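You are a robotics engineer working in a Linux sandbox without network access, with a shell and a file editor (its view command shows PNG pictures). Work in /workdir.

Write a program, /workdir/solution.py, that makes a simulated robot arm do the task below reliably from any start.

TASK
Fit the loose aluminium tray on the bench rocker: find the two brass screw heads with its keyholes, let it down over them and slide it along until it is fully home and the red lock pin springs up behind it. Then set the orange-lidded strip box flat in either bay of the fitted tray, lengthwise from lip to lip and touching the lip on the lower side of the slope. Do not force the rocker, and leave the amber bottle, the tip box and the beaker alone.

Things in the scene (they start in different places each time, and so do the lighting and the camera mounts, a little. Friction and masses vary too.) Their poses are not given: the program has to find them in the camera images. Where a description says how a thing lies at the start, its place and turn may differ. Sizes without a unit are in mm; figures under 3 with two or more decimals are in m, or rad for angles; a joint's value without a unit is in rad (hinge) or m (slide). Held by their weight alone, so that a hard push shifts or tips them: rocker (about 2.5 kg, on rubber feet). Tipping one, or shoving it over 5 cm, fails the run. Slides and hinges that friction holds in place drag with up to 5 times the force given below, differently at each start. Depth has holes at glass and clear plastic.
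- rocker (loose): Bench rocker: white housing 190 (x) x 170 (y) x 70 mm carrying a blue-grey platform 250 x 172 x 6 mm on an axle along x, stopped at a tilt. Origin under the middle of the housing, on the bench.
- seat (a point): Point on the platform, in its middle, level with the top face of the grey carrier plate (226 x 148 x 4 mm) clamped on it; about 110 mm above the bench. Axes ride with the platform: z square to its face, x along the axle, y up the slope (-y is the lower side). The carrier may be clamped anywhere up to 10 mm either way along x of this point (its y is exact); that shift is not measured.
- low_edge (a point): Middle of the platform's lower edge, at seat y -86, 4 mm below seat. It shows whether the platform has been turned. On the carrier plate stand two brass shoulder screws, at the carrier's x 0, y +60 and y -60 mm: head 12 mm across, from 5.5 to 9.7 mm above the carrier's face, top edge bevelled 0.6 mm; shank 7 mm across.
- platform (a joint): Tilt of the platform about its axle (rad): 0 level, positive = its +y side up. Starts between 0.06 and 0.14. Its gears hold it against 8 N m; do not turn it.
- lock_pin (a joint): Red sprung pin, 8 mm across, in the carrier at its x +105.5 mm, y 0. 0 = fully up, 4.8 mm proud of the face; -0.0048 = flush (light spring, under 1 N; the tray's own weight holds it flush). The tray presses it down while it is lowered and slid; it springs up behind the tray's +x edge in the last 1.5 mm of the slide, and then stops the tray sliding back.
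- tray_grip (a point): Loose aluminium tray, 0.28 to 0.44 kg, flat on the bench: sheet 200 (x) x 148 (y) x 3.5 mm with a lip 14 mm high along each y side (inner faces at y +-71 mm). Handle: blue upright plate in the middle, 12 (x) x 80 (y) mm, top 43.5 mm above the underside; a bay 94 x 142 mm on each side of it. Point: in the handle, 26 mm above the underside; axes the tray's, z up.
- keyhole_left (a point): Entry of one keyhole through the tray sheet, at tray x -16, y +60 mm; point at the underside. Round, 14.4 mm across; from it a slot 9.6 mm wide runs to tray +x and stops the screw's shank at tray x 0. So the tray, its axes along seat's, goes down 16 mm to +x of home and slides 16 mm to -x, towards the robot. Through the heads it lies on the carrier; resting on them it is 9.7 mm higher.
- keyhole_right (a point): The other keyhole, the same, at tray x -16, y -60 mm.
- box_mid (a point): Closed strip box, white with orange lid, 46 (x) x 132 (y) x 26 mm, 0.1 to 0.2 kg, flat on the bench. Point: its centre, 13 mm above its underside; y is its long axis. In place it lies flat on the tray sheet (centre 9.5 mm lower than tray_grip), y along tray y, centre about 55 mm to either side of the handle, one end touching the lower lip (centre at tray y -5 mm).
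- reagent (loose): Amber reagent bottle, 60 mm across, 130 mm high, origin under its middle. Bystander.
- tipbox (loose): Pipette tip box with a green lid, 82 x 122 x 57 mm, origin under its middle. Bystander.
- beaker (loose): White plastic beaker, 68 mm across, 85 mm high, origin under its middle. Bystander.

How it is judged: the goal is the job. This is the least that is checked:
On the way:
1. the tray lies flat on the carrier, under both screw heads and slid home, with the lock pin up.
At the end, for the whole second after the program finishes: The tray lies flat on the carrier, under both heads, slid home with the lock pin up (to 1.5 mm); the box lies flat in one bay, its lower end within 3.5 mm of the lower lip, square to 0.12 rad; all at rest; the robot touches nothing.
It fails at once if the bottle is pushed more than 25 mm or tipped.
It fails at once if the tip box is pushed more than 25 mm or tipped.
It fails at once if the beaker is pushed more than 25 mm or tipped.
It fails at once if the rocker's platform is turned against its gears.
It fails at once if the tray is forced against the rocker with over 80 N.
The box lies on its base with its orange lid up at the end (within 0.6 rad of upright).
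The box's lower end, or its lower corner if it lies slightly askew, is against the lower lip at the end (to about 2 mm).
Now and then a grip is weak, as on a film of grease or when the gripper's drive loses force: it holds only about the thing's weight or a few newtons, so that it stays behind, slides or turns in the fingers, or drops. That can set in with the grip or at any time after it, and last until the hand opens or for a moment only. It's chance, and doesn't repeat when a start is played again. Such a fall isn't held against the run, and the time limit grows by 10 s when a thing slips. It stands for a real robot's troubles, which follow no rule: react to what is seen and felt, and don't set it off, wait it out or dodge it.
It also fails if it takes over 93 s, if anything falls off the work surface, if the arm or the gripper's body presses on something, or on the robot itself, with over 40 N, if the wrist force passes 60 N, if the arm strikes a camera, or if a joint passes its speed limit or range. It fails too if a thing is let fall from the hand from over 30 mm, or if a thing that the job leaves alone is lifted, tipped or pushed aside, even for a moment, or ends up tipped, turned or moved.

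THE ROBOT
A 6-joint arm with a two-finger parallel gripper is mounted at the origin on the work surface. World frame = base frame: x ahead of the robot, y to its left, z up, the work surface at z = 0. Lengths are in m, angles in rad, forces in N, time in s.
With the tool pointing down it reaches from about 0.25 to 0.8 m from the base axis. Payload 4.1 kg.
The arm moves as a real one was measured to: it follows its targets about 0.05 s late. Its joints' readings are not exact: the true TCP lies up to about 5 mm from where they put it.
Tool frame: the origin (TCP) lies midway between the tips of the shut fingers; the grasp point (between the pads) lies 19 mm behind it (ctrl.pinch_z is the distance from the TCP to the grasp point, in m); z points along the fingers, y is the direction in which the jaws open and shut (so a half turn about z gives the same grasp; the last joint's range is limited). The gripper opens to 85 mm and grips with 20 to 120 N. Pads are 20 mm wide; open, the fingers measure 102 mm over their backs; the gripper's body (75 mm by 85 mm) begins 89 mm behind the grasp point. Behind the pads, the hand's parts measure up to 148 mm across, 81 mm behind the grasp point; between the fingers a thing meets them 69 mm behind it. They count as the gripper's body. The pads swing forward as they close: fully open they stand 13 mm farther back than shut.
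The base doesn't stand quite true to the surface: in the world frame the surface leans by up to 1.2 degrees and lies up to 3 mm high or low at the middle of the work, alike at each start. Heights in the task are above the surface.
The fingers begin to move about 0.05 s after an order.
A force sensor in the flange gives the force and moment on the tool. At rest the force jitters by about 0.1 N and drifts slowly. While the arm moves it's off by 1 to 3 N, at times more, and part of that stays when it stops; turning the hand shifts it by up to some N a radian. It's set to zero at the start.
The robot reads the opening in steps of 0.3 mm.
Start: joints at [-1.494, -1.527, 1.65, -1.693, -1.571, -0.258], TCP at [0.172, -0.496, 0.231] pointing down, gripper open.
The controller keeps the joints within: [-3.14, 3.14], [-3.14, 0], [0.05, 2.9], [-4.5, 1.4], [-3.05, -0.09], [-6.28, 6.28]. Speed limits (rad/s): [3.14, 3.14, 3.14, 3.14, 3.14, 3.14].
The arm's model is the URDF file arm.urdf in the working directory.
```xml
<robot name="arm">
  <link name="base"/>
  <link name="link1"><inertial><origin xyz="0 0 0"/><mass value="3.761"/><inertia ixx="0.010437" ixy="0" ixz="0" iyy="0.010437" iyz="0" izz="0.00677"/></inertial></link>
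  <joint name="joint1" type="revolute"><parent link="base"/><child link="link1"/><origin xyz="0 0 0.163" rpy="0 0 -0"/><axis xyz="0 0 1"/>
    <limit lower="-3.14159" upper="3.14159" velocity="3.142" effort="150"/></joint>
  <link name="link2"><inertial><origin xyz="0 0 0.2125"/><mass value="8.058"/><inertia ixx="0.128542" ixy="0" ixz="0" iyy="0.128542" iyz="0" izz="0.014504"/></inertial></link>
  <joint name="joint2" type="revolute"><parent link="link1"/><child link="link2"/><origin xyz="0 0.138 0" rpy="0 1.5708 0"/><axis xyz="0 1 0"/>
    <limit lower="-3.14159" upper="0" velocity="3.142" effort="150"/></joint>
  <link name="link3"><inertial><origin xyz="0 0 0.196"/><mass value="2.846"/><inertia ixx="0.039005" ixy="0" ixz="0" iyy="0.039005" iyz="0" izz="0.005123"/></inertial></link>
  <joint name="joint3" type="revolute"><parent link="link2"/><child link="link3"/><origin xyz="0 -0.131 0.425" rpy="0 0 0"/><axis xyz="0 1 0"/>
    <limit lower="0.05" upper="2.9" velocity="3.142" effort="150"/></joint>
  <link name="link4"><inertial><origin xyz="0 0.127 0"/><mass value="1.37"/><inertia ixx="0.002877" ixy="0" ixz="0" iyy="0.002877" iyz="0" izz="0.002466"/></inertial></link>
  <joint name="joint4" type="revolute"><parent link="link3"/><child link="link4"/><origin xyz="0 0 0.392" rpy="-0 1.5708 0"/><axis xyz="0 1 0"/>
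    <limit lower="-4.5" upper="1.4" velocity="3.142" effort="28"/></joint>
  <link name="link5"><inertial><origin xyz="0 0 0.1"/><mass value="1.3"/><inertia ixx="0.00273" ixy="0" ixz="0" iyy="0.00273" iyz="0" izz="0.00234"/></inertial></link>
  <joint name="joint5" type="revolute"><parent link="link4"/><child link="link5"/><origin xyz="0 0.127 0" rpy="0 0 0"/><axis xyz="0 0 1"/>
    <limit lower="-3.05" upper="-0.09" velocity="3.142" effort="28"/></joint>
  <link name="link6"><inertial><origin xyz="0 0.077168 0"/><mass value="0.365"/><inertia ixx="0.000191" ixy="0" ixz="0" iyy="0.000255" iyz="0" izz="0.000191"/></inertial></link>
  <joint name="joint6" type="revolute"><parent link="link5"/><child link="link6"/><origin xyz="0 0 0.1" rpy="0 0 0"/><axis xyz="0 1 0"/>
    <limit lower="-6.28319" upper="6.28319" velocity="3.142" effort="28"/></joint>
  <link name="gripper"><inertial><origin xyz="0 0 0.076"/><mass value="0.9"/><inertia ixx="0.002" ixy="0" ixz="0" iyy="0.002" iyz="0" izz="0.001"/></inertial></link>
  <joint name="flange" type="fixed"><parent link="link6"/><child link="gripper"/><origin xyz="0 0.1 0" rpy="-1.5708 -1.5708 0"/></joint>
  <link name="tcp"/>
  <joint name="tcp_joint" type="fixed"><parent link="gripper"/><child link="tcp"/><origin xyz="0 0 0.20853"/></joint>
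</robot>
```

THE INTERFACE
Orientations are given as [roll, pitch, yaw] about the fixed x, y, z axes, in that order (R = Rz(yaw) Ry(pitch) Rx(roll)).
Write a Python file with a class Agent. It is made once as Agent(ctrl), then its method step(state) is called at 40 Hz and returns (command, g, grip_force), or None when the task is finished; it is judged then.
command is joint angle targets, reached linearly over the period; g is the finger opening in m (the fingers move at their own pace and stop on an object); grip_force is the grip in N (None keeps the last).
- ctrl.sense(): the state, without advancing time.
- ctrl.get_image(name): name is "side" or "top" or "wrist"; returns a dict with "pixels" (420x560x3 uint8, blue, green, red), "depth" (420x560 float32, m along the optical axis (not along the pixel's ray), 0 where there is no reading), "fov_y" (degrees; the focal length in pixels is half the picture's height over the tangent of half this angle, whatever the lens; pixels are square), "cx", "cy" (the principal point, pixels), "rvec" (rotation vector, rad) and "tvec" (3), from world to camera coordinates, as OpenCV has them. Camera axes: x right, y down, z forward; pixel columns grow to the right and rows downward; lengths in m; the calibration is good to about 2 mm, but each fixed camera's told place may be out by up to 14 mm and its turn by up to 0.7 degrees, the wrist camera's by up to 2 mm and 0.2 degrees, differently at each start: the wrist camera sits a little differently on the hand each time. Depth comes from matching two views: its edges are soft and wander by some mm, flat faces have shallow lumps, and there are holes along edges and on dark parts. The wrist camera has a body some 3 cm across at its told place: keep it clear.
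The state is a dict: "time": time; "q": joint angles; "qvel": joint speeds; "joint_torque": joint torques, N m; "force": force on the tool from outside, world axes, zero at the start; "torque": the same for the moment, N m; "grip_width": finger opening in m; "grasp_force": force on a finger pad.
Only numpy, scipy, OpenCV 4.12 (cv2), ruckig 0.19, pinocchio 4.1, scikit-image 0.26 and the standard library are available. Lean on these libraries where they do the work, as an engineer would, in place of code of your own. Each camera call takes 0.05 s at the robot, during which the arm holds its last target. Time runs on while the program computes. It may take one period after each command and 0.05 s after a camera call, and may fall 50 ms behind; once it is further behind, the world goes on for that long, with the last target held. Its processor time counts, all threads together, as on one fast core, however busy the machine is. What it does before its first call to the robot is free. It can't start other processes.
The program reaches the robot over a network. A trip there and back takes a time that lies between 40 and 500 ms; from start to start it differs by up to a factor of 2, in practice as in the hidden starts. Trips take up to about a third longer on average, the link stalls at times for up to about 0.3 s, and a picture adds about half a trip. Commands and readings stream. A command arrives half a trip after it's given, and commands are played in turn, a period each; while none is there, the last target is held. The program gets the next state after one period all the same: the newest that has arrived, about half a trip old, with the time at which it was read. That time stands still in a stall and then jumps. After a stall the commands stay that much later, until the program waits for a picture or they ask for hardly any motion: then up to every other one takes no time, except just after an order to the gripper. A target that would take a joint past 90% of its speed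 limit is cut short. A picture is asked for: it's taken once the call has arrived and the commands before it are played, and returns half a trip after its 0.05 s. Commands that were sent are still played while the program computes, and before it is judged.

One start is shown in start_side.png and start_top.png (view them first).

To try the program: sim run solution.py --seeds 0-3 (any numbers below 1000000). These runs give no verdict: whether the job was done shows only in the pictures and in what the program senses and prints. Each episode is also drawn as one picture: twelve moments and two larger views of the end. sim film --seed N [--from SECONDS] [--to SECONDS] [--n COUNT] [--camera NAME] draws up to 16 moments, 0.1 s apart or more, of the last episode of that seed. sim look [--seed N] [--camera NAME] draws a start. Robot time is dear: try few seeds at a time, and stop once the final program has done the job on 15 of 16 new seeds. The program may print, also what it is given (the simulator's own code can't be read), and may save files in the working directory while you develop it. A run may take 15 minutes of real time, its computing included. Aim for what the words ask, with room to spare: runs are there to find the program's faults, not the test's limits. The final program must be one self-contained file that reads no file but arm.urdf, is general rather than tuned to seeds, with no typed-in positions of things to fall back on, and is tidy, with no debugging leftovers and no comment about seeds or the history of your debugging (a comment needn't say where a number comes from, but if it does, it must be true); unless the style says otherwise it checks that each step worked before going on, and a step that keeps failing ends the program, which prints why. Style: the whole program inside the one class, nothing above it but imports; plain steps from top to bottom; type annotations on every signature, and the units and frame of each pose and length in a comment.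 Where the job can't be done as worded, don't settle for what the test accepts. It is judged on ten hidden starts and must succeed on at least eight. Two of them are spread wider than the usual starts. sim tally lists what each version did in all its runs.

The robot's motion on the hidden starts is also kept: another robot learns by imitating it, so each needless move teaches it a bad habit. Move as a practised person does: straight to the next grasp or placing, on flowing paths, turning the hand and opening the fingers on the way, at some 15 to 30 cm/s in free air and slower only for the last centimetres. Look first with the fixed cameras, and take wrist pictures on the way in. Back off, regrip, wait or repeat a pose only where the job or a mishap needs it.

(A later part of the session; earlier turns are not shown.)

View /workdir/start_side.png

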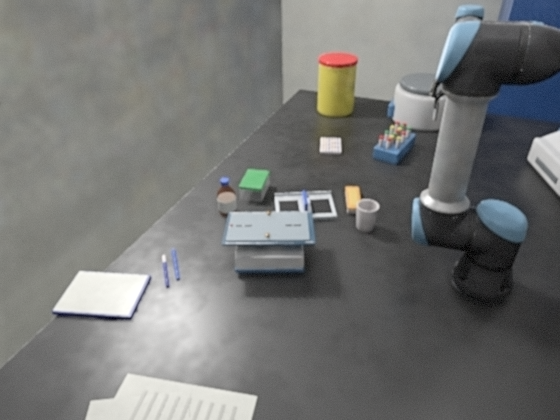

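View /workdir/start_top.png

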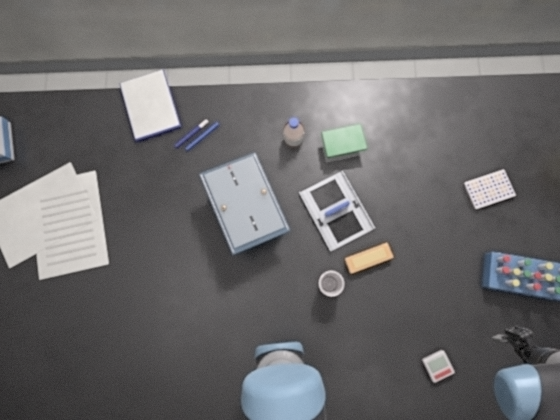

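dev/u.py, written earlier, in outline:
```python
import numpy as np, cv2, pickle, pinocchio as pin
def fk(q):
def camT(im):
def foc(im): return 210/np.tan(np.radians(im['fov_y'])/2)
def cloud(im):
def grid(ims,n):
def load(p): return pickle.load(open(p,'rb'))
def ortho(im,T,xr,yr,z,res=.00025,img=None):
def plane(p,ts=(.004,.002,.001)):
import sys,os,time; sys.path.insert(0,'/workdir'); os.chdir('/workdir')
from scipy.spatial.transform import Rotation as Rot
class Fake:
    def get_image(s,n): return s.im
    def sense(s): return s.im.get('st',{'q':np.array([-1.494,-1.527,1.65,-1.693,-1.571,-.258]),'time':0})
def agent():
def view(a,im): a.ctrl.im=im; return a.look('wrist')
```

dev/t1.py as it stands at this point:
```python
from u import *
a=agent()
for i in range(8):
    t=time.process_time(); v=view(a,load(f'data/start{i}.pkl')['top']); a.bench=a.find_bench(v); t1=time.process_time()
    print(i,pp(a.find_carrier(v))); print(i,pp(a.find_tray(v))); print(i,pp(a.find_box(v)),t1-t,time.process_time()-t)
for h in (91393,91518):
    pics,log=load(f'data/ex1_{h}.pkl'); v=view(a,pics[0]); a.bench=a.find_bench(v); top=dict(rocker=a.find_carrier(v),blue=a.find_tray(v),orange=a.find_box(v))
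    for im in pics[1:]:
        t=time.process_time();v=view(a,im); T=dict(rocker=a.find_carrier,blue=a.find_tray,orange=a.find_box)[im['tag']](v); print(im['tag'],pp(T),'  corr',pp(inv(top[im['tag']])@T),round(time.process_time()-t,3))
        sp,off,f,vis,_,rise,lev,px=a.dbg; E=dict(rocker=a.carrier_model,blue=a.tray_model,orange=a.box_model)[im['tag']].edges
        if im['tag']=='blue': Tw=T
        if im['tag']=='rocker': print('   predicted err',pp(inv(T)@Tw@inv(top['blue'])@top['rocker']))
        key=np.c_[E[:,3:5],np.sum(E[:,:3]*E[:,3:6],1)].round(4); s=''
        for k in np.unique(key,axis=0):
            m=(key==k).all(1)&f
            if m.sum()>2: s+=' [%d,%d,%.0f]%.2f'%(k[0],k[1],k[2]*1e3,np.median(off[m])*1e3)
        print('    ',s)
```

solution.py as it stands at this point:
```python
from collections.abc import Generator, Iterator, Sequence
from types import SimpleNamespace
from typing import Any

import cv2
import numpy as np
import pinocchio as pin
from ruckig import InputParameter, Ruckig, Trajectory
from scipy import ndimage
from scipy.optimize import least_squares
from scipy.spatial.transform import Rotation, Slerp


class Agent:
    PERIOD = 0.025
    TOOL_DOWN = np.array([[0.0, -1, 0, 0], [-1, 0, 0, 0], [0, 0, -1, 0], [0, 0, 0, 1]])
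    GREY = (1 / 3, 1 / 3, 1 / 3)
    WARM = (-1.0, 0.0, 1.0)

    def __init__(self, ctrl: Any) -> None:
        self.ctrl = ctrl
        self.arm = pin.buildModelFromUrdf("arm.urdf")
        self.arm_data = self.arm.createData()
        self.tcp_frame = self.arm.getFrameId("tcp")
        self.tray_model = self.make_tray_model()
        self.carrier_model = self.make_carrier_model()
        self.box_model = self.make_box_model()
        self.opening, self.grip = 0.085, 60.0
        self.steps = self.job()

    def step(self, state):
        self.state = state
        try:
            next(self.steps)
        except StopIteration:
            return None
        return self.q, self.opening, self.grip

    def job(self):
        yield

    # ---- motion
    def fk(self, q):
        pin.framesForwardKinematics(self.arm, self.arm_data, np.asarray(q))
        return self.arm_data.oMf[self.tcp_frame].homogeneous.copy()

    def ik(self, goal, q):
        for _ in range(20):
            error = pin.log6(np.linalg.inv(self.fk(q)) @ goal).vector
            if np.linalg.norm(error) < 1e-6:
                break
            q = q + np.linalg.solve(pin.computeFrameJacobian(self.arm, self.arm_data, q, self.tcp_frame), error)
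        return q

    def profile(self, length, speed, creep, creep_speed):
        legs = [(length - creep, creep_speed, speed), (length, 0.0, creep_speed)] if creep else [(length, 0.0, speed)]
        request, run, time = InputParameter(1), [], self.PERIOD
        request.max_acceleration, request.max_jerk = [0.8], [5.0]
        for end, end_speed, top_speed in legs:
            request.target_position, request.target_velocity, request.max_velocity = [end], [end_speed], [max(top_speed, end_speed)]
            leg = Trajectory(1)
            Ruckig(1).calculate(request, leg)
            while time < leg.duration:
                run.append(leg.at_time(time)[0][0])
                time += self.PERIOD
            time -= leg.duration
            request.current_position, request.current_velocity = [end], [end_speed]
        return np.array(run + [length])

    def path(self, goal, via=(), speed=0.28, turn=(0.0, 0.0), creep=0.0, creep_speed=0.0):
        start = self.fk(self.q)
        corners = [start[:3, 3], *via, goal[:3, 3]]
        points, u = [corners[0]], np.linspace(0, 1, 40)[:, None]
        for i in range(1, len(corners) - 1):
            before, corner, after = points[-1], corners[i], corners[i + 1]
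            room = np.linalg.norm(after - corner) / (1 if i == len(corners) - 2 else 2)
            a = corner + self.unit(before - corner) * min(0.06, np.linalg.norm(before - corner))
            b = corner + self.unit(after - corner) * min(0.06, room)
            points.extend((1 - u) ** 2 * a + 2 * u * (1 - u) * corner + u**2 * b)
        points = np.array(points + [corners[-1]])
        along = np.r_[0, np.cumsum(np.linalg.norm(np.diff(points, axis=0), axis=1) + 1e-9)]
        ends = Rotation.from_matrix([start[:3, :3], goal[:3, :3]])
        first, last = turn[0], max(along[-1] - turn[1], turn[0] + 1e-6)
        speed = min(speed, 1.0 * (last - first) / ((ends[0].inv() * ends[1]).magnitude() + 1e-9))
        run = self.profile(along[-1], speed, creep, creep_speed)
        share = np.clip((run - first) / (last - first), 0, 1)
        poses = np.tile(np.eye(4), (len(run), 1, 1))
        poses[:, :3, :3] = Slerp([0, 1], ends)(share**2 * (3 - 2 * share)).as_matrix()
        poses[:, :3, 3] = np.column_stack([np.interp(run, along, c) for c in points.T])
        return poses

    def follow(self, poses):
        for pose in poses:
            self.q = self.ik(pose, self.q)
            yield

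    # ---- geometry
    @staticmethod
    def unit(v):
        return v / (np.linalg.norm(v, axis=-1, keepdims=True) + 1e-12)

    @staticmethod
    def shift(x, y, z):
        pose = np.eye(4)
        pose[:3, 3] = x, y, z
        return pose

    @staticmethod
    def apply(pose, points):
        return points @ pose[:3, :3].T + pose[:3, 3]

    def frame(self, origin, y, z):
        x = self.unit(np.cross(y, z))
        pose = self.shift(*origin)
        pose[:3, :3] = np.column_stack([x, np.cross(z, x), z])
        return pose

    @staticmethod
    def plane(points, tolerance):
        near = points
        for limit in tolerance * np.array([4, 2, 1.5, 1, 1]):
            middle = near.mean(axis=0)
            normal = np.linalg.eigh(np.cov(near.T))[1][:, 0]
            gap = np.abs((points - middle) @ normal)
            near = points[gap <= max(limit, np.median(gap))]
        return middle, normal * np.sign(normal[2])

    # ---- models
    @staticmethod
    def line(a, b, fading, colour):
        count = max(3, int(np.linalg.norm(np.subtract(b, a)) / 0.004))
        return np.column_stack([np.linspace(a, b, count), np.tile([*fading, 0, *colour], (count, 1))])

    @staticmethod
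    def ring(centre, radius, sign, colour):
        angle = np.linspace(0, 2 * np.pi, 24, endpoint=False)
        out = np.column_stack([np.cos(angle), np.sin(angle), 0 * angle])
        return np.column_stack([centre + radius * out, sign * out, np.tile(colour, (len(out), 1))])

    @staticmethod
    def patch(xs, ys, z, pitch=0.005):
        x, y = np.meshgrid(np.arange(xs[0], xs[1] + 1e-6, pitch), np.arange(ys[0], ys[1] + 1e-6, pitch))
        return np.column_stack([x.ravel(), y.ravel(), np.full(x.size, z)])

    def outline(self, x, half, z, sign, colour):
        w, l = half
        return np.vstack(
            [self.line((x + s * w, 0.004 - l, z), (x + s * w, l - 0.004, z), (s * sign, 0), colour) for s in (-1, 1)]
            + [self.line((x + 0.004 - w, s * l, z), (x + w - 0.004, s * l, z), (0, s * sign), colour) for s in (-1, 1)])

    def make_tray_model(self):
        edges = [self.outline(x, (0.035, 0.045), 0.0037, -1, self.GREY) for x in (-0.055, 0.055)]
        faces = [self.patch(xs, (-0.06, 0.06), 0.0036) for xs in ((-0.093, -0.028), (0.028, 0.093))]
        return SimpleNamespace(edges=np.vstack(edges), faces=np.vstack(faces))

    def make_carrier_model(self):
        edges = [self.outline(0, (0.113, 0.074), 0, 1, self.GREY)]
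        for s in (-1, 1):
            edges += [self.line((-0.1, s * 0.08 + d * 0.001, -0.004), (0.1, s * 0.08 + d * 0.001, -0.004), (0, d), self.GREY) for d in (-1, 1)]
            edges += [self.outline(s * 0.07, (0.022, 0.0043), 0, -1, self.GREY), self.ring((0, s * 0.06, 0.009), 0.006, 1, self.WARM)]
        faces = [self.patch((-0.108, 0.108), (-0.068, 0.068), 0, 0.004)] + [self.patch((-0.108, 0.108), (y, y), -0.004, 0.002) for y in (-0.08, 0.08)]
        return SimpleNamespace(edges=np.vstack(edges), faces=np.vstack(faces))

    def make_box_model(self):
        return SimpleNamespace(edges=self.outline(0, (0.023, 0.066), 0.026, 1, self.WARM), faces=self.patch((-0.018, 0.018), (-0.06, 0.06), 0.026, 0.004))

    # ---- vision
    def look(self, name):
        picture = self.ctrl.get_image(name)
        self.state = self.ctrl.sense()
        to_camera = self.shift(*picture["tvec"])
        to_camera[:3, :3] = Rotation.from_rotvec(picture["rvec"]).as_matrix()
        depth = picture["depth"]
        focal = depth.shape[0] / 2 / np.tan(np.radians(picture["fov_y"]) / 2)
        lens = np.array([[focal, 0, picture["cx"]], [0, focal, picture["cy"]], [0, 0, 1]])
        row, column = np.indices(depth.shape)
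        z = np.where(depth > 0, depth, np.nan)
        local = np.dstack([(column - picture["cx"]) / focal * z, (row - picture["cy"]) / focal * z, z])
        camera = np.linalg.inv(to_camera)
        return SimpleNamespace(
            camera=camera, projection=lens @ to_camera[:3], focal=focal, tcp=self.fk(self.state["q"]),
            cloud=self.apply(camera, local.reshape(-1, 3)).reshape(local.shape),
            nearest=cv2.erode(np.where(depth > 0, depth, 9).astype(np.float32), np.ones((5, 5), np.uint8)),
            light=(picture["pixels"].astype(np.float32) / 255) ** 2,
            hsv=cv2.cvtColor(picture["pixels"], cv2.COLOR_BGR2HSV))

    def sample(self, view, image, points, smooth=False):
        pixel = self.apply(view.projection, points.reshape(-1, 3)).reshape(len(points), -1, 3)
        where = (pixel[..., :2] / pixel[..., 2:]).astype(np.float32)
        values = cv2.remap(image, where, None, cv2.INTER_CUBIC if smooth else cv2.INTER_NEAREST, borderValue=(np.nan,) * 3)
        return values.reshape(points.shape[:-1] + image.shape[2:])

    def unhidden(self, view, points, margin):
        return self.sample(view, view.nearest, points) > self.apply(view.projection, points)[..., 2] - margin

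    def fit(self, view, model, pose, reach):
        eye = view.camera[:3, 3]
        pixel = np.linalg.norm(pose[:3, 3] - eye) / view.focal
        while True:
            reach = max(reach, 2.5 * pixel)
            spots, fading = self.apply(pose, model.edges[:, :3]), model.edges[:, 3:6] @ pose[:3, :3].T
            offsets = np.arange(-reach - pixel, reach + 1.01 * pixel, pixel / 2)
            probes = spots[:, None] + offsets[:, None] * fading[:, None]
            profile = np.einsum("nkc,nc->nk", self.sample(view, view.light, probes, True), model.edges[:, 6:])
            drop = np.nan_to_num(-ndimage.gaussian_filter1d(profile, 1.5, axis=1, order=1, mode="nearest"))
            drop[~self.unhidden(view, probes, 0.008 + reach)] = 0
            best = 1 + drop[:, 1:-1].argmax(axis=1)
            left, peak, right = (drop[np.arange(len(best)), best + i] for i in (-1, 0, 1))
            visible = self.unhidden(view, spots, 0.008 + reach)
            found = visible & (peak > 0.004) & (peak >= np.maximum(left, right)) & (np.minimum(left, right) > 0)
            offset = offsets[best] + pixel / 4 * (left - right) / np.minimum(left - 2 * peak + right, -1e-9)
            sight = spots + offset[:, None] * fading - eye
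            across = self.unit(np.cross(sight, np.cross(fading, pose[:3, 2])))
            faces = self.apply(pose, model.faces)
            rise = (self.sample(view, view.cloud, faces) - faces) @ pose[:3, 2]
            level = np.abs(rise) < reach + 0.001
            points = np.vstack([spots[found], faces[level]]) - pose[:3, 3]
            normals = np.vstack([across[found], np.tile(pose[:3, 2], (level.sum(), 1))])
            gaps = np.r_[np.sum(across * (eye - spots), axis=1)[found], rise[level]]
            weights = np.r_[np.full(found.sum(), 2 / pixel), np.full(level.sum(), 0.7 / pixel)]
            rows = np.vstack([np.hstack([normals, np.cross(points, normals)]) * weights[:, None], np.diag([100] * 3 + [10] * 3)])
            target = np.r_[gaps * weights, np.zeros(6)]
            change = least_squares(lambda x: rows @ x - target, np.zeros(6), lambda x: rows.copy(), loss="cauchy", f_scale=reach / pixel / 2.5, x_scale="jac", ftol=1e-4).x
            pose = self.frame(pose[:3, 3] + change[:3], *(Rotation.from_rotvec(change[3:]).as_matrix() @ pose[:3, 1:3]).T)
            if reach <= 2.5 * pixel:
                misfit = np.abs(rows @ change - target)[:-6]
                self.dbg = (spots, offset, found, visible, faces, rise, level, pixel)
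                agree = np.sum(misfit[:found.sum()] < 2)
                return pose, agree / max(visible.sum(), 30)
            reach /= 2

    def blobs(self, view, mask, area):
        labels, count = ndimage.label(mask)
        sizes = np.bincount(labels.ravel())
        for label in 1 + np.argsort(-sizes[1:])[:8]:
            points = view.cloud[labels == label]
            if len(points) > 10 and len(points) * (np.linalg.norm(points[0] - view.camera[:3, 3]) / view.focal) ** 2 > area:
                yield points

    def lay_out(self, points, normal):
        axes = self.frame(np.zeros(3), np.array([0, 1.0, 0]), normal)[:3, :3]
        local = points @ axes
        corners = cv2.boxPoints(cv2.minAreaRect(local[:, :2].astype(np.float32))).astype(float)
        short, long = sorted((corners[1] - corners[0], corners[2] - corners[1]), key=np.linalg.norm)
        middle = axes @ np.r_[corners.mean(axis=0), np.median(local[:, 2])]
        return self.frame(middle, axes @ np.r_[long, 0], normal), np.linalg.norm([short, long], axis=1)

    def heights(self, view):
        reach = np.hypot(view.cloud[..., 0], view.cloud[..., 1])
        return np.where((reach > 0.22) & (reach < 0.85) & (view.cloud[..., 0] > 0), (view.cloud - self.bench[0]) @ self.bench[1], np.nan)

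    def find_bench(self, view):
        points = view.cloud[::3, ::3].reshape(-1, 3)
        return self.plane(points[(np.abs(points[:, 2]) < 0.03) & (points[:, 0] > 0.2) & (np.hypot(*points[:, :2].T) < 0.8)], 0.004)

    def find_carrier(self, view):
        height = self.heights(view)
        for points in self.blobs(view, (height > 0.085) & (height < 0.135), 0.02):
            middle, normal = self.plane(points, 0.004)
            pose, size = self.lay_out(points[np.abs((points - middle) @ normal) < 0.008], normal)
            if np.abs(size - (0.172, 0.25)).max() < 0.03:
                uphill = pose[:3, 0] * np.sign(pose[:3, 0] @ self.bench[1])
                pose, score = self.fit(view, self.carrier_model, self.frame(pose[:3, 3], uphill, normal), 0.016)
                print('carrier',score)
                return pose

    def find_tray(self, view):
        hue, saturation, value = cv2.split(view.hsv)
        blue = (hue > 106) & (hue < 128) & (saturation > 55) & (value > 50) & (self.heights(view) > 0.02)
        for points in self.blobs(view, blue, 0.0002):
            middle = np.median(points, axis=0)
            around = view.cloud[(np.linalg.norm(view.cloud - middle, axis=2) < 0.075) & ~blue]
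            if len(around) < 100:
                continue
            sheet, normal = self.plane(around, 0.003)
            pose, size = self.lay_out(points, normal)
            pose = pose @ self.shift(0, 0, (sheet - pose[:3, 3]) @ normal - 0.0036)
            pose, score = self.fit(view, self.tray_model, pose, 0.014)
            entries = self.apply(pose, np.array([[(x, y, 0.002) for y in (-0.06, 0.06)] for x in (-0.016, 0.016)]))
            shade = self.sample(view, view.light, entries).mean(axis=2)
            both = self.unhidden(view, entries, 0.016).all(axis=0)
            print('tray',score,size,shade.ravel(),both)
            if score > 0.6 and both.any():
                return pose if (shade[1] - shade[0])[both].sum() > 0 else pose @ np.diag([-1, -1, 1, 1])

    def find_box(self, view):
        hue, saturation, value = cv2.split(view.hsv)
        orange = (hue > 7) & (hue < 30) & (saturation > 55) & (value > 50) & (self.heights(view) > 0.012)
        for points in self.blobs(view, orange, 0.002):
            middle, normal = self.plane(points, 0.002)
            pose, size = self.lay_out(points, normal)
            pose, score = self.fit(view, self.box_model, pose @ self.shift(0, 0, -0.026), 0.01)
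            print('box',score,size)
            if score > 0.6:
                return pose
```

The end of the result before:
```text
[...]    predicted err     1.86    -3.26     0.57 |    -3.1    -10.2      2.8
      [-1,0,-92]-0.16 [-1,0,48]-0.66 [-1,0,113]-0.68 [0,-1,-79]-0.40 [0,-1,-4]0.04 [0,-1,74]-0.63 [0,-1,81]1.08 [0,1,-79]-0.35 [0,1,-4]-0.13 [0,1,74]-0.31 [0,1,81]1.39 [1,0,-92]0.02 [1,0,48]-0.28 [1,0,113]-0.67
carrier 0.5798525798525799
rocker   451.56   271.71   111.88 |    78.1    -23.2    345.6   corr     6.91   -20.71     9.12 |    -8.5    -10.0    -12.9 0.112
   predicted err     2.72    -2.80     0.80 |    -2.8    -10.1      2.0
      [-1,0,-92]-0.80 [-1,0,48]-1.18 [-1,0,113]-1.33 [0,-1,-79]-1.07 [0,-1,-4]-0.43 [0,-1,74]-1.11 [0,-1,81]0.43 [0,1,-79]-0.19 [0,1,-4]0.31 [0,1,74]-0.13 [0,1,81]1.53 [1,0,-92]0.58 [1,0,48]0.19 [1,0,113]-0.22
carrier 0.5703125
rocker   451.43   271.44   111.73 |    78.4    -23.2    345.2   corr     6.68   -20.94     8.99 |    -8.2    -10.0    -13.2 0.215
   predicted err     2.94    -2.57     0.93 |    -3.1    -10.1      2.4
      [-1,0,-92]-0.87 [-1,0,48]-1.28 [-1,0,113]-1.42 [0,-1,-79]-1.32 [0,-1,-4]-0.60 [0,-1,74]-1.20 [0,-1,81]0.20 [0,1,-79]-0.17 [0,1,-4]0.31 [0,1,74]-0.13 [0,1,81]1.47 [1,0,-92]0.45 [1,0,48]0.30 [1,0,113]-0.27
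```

```bash
cd /workdir/dev; cat > cal3.py <<'E'
from u import *
from scipy.optimize import least_squares
import io,contextlib
a=agent()
# collect edge pixels + depth pixels
obs=[]
for h in (91393,91518):
    pics,log=load(f'data/ex1_{h}.pkl'); v=view(a,pics[0]); a.bench=a.find_bench(v)
    for im in pics[3:]:
        v=view(a,im); rk=im['tag']=='rocker'
        with contextlib.redirect_stdout(io.StringIO()): T=(a.find_carrier if rk else a.find_tray)(v)
        m=a.carrier_model if rk else a.tray_model
        if rk:
            m=a.make_carrier_model(); k=abs(m.edges[:,1])>.078; m.edges[k,1]+=np.sign(m.edges[k,1])*.001
        T,_=a.fit(v,m,T,.002); sp,off,f,vis,fa,rise,lev,px=a.dbg; E=m.edges
        f=f&(E[:,6]>0)&(abs(off)<.002)
        W=sp+off[:,None]*(E[:,3:6]@T[:3,:3].T); C=a.apply(inv(v.camera),W); xy=C[:,:2]/C[:,2:]
        Q=a.apply(inv(v.camera),a.sample(v,v.cloud,fa)[lev&(abs(rise)<.002)])
        obs.append((h,rk,inv(v.camera)@T,E[f],xy[f],Q,m.faces[lev&(abs(rise)<.002),2]))
def kind(rk,E):
    d=np.sum(E[:,:3]*E[:,3:6],1).round(4); return [(rk,int(abs(e[3])),float(x)) for e,x in zip(E,d)]
kinds=sorted({k for o in obs for k in kind(o[1],o[3])}); idx=[np.array([kinds.index(k) for k in kind(o[1],o[3])]) for o in obs]
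def res(x,use,O,I):
    k1,fs,k2,cx,cy=x[:5]*use; offs=x[5:5+len(kinds)]; out=[]
    def und(xy):
        xy=(xy+[cx,cy])*(1+fs); r=(xy**2).sum(1,keepdims=True); return np.c_[xy*(1+k1*r+k2*r*r),np.ones(len(xy))]
    for j,((h,rk,T,E,xy,Q,z),ix) in enumerate(zip(O,I)):
        d=x[5+len(kinds)+6*j:][:6]; X=inv(T@pin.exp6(d).homogeneous); ray=und(xy)@X[:3,:3].T; c=X[:3,3]
        hit=c+ray*((E[:,2]-c[2])/ray[:,2])[:,None]; out.append((np.sum((hit-E[:,:3])*E[:,3:6],1)-offs[ix])*1e3/.15)
        out.append((a.apply(X,und(Q[:,:2]/Q[:,2:])*Q[:,2:])[:,2]-z)*1e3/.5)
    out.append(offs*1e3/.05)
    return np.concatenate(out)
for hs in ((91393,91518),(91393,),(91518,)):
  O=[o for o in obs if o[0] in hs]; I=[i for o,i in zip(obs,idx) if o[0] in hs]
  for use in ([0,0,0,0,0],[1,0,0,0,0],[1,1,0,0,0],[1,1,1,1,1]):
    r=least_squares(res,np.zeros(5+len(kinds)+6*len(O)),args=(np.array(use),O,I),loss='soft_l1',x_scale='jac',max_nfev=15)
    print(hs,use,round(r.cost),r.x[:5]*use, [(k,round(v*1e3,2)) for k,v in zip(kinds,r.x[5:].tolist())] if len(hs)>1 and sum(use)==2 else '')
E
OMP_NUM_THREADS=1 python cal3.py
```

```text
(91393, 91518) [0, 0, 0, 0, 0] 10484 [-0.  0.  0.  0. -0.] 
(91393, 91518) [1, 0, 0, 0, 0] 10437 [ 0.0106 -0.     -0.     -0.     -0.    ] 
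(91393, 91518) [1, 1, 0, 0, 0] 10436 [ 0.0104  0.0019  0.     -0.      0.    ] [((False, 0, -0.045), 0.29), ((False, 1, -0.09), 0.13), ((False, 1, 0.02), 0.33), ((True, 0, -0.08), 0.07), ((True, 0, -0.0043), -0.1), ((True, 0, 0.074), -0.22), ((True, 0, 0.082), 0.46), ((True, 1, -0.092), -0.57), ((True, 1, 0.048), -0.23), ((True, 1, 0.113), -0.09)]
(91393, 91518) [1, 1, 1, 1, 1] 10284 [ 0.0035 -0.0005  0.0135 -0.0066  0.0357] 
(91393,) [0, 0, 0, 0, 0] 4795 [-0. -0. -0.  0. -0.] 
(91393,) [1, 0, 0, 0, 0] 4780 [ 0.008  0.     0.    -0.     0.   ] 
(91393,) [1, 1, 0, 0, 0] 4777 [ 0.0068  0.0013  0.      0.     -0.    ] 
(91393,) [1, 1, 1, 1, 1] 4767 [-0.0011  0.0017  0.0247 -0.0012  0.008 ] 
(91518,) [0, 0, 0, 0, 0] 5085 [-0. -0.  0.  0.  0.] 
(91518,) [1, 0, 0, 0, 0] 5077 [ 0.0046  0.     -0.      0.      0.    ] 
(91518,) [1, 1, 0, 0, 0] 5059 [ 0.0037  0.0057  0.     -0.     -0.    ] 
(91518,) [1, 1, 1, 1, 1] 5056 [ 0.0077  0.0052 -0.0103  0.001   0.0067]
```

```bash
cd /workdir; python - <<'E'
s=open('solution.py').read()
old=s[s.index("            change = least_squares("):s.index("            pose = self.frame(pose[:3, 3] + change")]
new='''            change = np.zeros(6)
            for scale in np.geomspace(2 * reach / pixel, 1, 8):
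                trust = 1 / np.hypot(1, (rows @ change - target) / scale)
                change = np.linalg.lstsq(rows * trust[:, None], target * trust, rcond=None)[0]
'''
s=s.replace(old,new).replace("from scipy.optimize import least_squares\n","")
s=s.replace("self.line((-0.1, s * 0.08 + d * 0.001, -0.004), (0.1, s * 0.08 + d * 0.001, -0.004)","self.line((-0.1, s * 0.0812 + d * 0.0013, -0.004), (0.1, s * 0.0812 + d * 0.0013, -0.004)")
open('solution.py','w').write(s)
E
cd dev; OMP_NUM_THREADS=1 python t1.py | tail -n 52 | grep -v '^tray\|^box\|^carr'; sed -i 's/; k=abs(m.edges.*$//; s/max_nfev=15/max_nfev=40/; s/,\[1,1,1,1,1\])/,[0,1,0,0,0])/' cal3.py; OMP_NUM_THREADS=1 python cal3.py
```

```text
orange   634.82  -258.32     5.60 |    17.8    -19.2  -1169.2   corr     1.54    -3.50     2.22 |     5.2     41.5     -2.0 0.128
      [-1,0,23]-0.34 [0,-1,66]-0.47 [0,1,66]-0.58 [1,0,23]-0.34
orange   634.55  -257.87     5.80 |    18.4    -14.5  -1169.0   corr     1.03    -3.58     2.45 |     5.8     46.1     -1.8 0.05
      [-1,0,23]-0.42 [0,-1,66]-0.38 [0,1,66]-0.93 [1,0,23]-0.45
blue   544.74  -136.80     3.01 |   -16.0    -21.6    422.0   corr    -4.44     0.82     0.71 |   -24.1     -7.9     -6.2 0.055
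      [-1,0,-90]0.24 [-1,0,20]0.48 [0,-1,-45]0.21 [0,1,-45]0.47 [1,0,-90]0.30 [1,0,20]0.35
blue   544.39  -136.86     3.11 |   -15.8    -20.8    421.6   corr    -4.78     0.91     0.81 |   -23.8     -7.1     -6.6 0.058
      [-1,0,-90]0.12 [-1,0,20]0.32 [0,-1,-45]0.14 [0,1,-45]0.36 [1,0,-90]0.24 [1,0,20]0.30
rocker   586.20   154.28   113.64 |   133.2    -25.5   -400.8   corr    -5.84    -3.70     1.38 |     7.5    -14.2     -1.1 0.083
   predicted err     1.42     1.96    -5.17 |   -18.5     -8.8     -2.8
      [-1,0,-92]-0.55 [-1,0,48]-0.41 [-1,0,113]-0.14 [0,-1,-80]0.36 [0,-1,-4]0.17 [0,-1,74]-0.22 [0,-1,82]0.15 [0,1,-80]0.22 [0,1,-4]-0.15 [0,1,74]-0.08 [0,1,82]0.07 [1,0,-92]-0.27 [1,0,48]-0.01 [1,0,113]-0.09
rocker   585.78   154.27   113.71 |   133.3    -25.6   -401.0   corr    -6.22    -3.86     1.48 |     7.6    -14.3     -1.3 0.113
   predicted err     1.80     2.12    -5.28 |   -18.6     -8.7     -2.5
      [-1,0,-92]-0.51 [-1,0,48]-0.44 [-1,0,113]-0.30 [0,-1,-80]0.04 [0,-1,-4]0.03 [0,-1,74]-0.25 [0,-1,82]-0.08 [0,1,-80]-0.01 [0,1,-4]-0.25 [0,1,74]-0.32 [0,1,82]-0.15 [1,0,-92]-0.45 [1,0,48]0.04 [1,0,113]-0.26
rocker   585.51   154.31   113.80 |   133.8    -25.7   -401.1   corr    -6.48    -3.91     1.57 |     8.0    -14.4     -1.4 0.121
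   predicted err     2.06     2.17    -5.38 |   -19.0     -8.6     -2.5
      [-1,0,-92]-0.60 [-1,0,48]-0.47 [-1,0,113]-0.36 [0,-1,-80]0.04 [0,-1,-4]0.10 [0,-1,74]-0.21 [0,-1,82]-0.12 [0,1,-80]-0.19 [0,1,-4]-0.30 [0,1,74]-0.61 [0,1,82]-0.36 [1,0,-92]-0.60 [1,0,48]-0.10 [1,0,113]-0.32
orange   428.94  -292.02     2.58 |     5.3    -19.2   -701.2   corr    25.34    -9.58    13.42 |    -4.8    -33.0    -17.2 0.14
      [-1,0,23]-0.35 [0,-1,66]-0.57 [0,1,66]-0.92 [1,0,23]-0.37
orange   428.63  -291.52     2.24 |     7.6     -8.8   -701.6   corr    24.79    -9.39    13.07 |    -2.5    -22.6    -17.6 0.044
      [-1,0,23]-0.36 [0,-1,66]-0.36 [0,1,66]-1.16 [1,0,23]-0.40
blue   594.84  -166.23     5.39 |     5.6    -23.8   -486.7   corr    22.93   -12.99    13.02 |     6.9    -21.6    -13.6 0.055
      [-1,0,-90]0.63 [-1,0,20]0.30 [0,-1,-45]0.56 [0,1,-45]0.47 [1,0,-90]0.64 [1,0,20]0.25
blue   594.60  -165.96     5.09 |     5.5    -23.2   -486.5   corr    22.59   -12.85    12.72 |     6.7    -21.0    -13.4 0.063
      [-1,0,-90]0.45 [-1,0,20]0.17 [0,-1,-45]0.64 [0,1,-45]0.18 [1,0,-90]0.59 [1,0,20]0.18
rocker   452.15   272.70   112.08 |    78.1    -23.1    345.0   corr     7.80   -20.46     9.27 |    -9.1     -9.9    -13.6 0.108
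   predicted err     2.04    -3.12     0.74 |    -2.0    -10.3      2.2
      [-1,0,-92]-0.23 [-1,0,48]-0.61 [-1,0,113]-0.61 [0,-1,-80]0.64 [0,-1,-4]0.22 [0,-1,74]-0.43 [0,-1,82]-0.20 [0,1,-80]0.35 [0,1,-4]-0.29 [0,1,74]-0.46 [0,1,82]-0.28 [1,0,-92]-0.02 [1,0,48]-0.27 [1,0,113]-0.66
rocker   451.75   272.46   111.84 |    78.2    -22.5    345.4   corr     7.34   -20.55     9.05 |    -9.1     -9.3    -13.3 0.171
   predicted err     2.50    -3.02     0.95 |    -2.1    -10.9      1.9
      [-1,0,-92]-0.44 [-1,0,48]-0.84 [-1,0,113]-0.92 [0,-1,-80]0.42 [0,-1,-4]0.19 [0,-1,74]-0.45 [0,-1,82]-0.44 [0,1,-80]0.07 [0,1,-4]-0.31 [0,1,74]-0.70 [0,1,82]-0.53 [1,0,-92]0.06 [1,0,48]-0.03 [1,0,113]-0.55
rocker   451.44   272.37   111.71 |    76.7    -23.2    345.5   corr     7.02   -20.55     8.92 |   -10.6     -9.9    -13.1 0.187
   predicted err     2.82    -3.03     1.08 |    -0.6    -10.3      1.7
      [-1,0,-92]-0.48 [-1,0,48]-0.98 [-1,0,113]-1.08 [0,-1,-80]0.25 [0,-1,-4]0.15 [0,-1,74]-0.39 [0,-1,82]-0.52 [0,1,-80]-0.07 [0,1,-4]-0.43 [0,1,74]-0.86 [0,1,82]-0.65 [1,0,-92]-0.03 [1,0,48]-0.06 [1,0,113]-0.57
(91393, 91518) [0, 0, 0, 0, 0] 10518 [-0.  0. -0. -0. -0.] 
(91393, 91518) [1, 0, 0, 0, 0] 10468 [ 0.0109 -0.      0.      0.     -0.    ] 
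(91393, 91518) [1, 1, 0, 0, 0] 10463 [ 0.0103  0.0021  0.     -0.     -0.    ] [((False, 0, -0.045), 0.29), ((False, 1, -0.09), 0.12), ((False, 1, 0.02), 0.34), ((True, 0, -0.0799), -0.04), ((True, 0, -0.0043), -0.1), ((True, 0, 0.074), -0.21), ((True, 0, 0.0825), -0.03), ((True, 1, -0.092), -0.59), ((True, 1, 0.048), -0.22), ((True, 1, 0.113), -0.08)]
(91393, 91518) [0, 1, 0, 0, 0] 10508 [ 0.      0.0034 -0.      0.      0.    ] 
(91393,) [0, 0, 0, 0, 0] 4808 [-0.  0.  0. -0.  0.] 
(91393,) [1, 0, 0, 0, 0] 4790 [ 0.0084 -0.     -0.      0.      0.    ] 
(91393,) [1, 1, 0, 0, 0] 4788 [ 0.0071  0.001   0.      0.     -0.    ] 
(91393,) [0, 1, 0, 0, 0] 4800 [ 0.     0.002  0.     0.    -0.   ] 
(91518,) [0, 0, 0, 0, 0] 5107 [-0. -0. -0.  0. -0.] 
(91518,) [1, 0, 0, 0, 0] 5098 [ 0.0051 -0.     -0.     -0.      0.    ] 
(91518,) [1, 1, 0, 0, 0] 5067 [ 0.0035  0.0059 -0.     -0.      0.    ] 
(91518,) [0, 1, 0, 0, 0] 5071 [-0.      0.0064 -0.      0.     -0.    ]
```

```bash
cd /workdir; python - <<'E'
s=open('solution.py').read()
new='''    def job(self):
        self.q = np.array(self.state["q"])
        inv = np.linalg.inv
        top = self.look("top")
        self.bench = self.find_bench(top)
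        carrier, tray, box = self.find_carrier(top), self.find_tray(top), self.find_box(top)
        level = lambda pose, n: self.frame(pose[:3, 3], pose[:3, 1], n)
        tray0 = level(tray, self.bench[1])
        self.opening = 0.04
        yield from self.follow(self.path(tray0 @ self.shift(0, 0, 0.10) @ self.TOOL_DOWN, via=[self.fk(self.q)[:3, 3] * (0.3, 0.3, 0) + tray0[:3, 3] * (0.7, 0.7, 0) + (0, 0, 0.19)]))
        view = self.look("wrist")
        tray = self.find_tray(view)
        fix = tray @ inv(tray0)
        carrier, box = fix @ carrier, fix @ level(box, self.bench[1])
        self.bench = tray[:3, 3], tray[:3, 2]
        grasp = self.shift(0, 0, 0.010) @ self.TOOL_DOWN
        yield from self.follow(self.path(tray @ grasp, via=[(tray @ self.shift(0, 0, 0.06))[:3, 3]], turn=(0, 0.03)))
        self.opening, self.grip = 0.0, 80
        for _ in range(24): yield
        self.look("wrist")
        hover = carrier @ self.shift(0.016, 0, 0.025) @ grasp
        z = carrier[2, 3] + 0.065
        yield from self.follow(self.path(hover, via=[np.r_[tray[:2, 3], z], np.r_[hover[:2, 3], z]], turn=(0.11, 0.02)))
        view = self.look("wrist")
        tray, s1 = self.fit(view, self.tray_model, view.tcp @ inv(grasp), 0.008)
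        c0 = carrier
        carrier, s2 = self.fit(view, self.carrier_model, carrier, 0.006)
        print(s1, s2, inv(c0) @ carrier, inv(tray) @ view.tcp)
        grasp = inv(tray) @ view.tcp
        yield from self.follow(self.path(carrier @ self.shift(0.016, 0, 0.013) @ grasp, speed=0.05))
        for _ in range(6): yield
        self.look("wrist")
        print('down', (yield from self.feel(self.path(carrier @ self.shift(0.016, 0, -0.003) @ grasp, speed=0.004), carrier[:3, 2], 12)))
        for _ in range(16): yield
        self.look("wrist")
        yield from self.follow(self.path(self.shift(*carrier[:3, 2] * 0.001) @ self.fk(self.q)))
        for _ in range(12): yield
        print('slide', (yield from self.feel(self.path(self.shift(*carrier[:3, 0] * -0.019) @ self.fk(self.q), speed=0.005), carrier[:3, 0], 8)))
        for _ in range(16): yield
        self.look("wrist")
        self.opening = 0.03
        for _ in range(16): yield
        yield from self.follow(self.path(self.shift(*carrier[:3, 2] * 0.06) @ self.fk(self.q)))
        self.look("wrist")

    def feel(self, poses, against, limit):
        rest = self.state["force"]
        for pose in poses:
            if (self.state["force"] - rest) @ against > limit:
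                return True
            self.q = self.ik(pose, self.q)
            yield
        return False
'''
s=s.replace("    def job(self):\n        yield\n",new)
open('solution.py','w').write(s)
E
cat > dev/wrap.txt <<'E'

import pickle as _pk
_Base = Agent
class _Ctrl:
    def __init__(s, c, a): s.c, s.a, s.pinch_z = c, a, c.pinch_z
    def sense(s):
        st = s.c.sense()
        if s.a._pics: s.a._pics[-1]['st'] = st
        return st
    def get_image(s, n):
        im = s.c.get_image(n); d = dict(im); d['name'] = n; d['q'] = s.a.q.copy(); d['i'] = len(s.a._log); s.a._pics.append(d); return im
class Agent(_Base):
    def __init__(s, ctrl):
        s._pics, s._log = [], []
        super().__init__(_Ctrl(ctrl, s))
    def step(s, st):
        try:
            r = super().step(st)
        except Exception:
            import traceback; print(traceback.format_exc()); r = None
        s._log.append((dict(st), s.q.copy(), s.opening))
        if r is None:
            h = int(s._pics[0]['tvec'][0] * 1e7) % 100000
            _pk.dump((s._pics, s._log), open(f'/workdir/data/run_{h}.pkl', 'wb')); print('saved', h)
        return r
E
cat > dev/go.sh <<'E'
#!/bin/bash
cd /workdir; cat solution.py dev/wrap.txt $2 > dev/logged.py; sim run dev/logged.py --seeds $1 | tee dev/last.txt
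awk '/^seed [0-9]+: /{s=$2; sub(":","",s)} /saved/{system("mv data/run_" $2 ".pkl data/s" s ".pkl")}' dev/last.txt
E
chmod +x dev/go.sh; dev/go.sh 0-1
```

```text
seed 0: ran (19.71 s, 0.23 s of it while the program computed)
  peaks (forces smoothed over 0.04 s; joint_speed as a share of its limit): {'wrist_N': 19.39, 'joint_speed': 0.48}
  printed:
    carrier 0.7863247863247863
    tray 0.3 [0.0548985  0.19585624] [0.0282558  0.03659106 0.27672437 0.2017378 ] [False False]
    tray 0.9854014598540146 [0.01304951 0.07651433] [0.53972065 0.6526413  0.04267077 0.06039728] [ True  True]
    box 1.0 [0.05232299 0.13535692]
    tray 1.0 [0.01215132 0.08787922] [0.6804819  0.71542233 0.07752404 0.12181469] [ True  True]
    1.0 0.9483870967741935 [[ 9.99996877e-01 -2.45088590e-03  4.88007591e-04 -2.48704347e-03]
     [ 2.45381260e-03  9.99978446e-01 -6.08978659e-03 -1.36550272e-03]
     [-4.73071701e-04  6.09096505e-03  9.99981338e-01  1.54933044e-03]
     [ 0.00000000e+00  0.00000000e+00  0.00000000e+00  1.00000000e+00]] [[-9.53239659e-04 -9.99999365e-01  6.00990859e-04 -3.91672801e-04]
     [-9.99998109e-01  9.52219369e-04 -1.69568644e-03  1.61867256e-05]
     [ 1.69511309e-03 -6.02606118e-04 -9.99998382e-01  1.05304998e-02]
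     [ 0.00000000e+00  0.00000000e+00  0.00000000e+00  1.00000000e+00]]
    down True
    slide True
    saved 91393
seed 1: ran (20.67 s, 0.23 s of it while the program computed)
  peaks (forces smoothed over 0.04 s; joint_speed as a share of its limit): {'wrist_N': 18.94, 'joint_speed': 0.37}
  printed:
    carrier 0.7329059829059829
    tray 1.0 [0.0204237  0.07364983] [0.11286429 0.08270666 0.7086916  0.6933591 ] [ True  True]
    box 1.0 [0.04871568 0.13544003]
    tray 0.9921875 [0.01567391 0.09335725] [0.16848905 0.10173523 0.6527438  0.32489046] [ True False]
    1.0 0.8609271523178808 [[ 0.99998234  0.00368672 -0.00466158 -0.00257642]
     [-0.00370628  0.99998433 -0.00419461  0.0030661 ]
     [ 0.00464604  0.00421182  0.99998034  0.00152774]
     [ 0.          0.          0.          1.        ]] [[-2.65822748e-03 -9.99994762e-01 -1.84643865e-03 -2.32773970e-03]
     [-9.99995488e-01  2.66080441e-03 -1.39457122e-03 -1.64280296e-04]
     [ 1.39947692e-03  1.84272323e-03 -9.99997323e-01  1.07554047e-02]
     [ 0.00000000e+00  0.00000000e+00  0.00000000e+00  1.00000000e+00]]
    down True
    slide False
    saved 91518
seed 0 drawn, picture: /workdir/pics/film_12_0.png
seed 1 drawn, picture: /workdir/pics/film_12_1.png
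2 run
```

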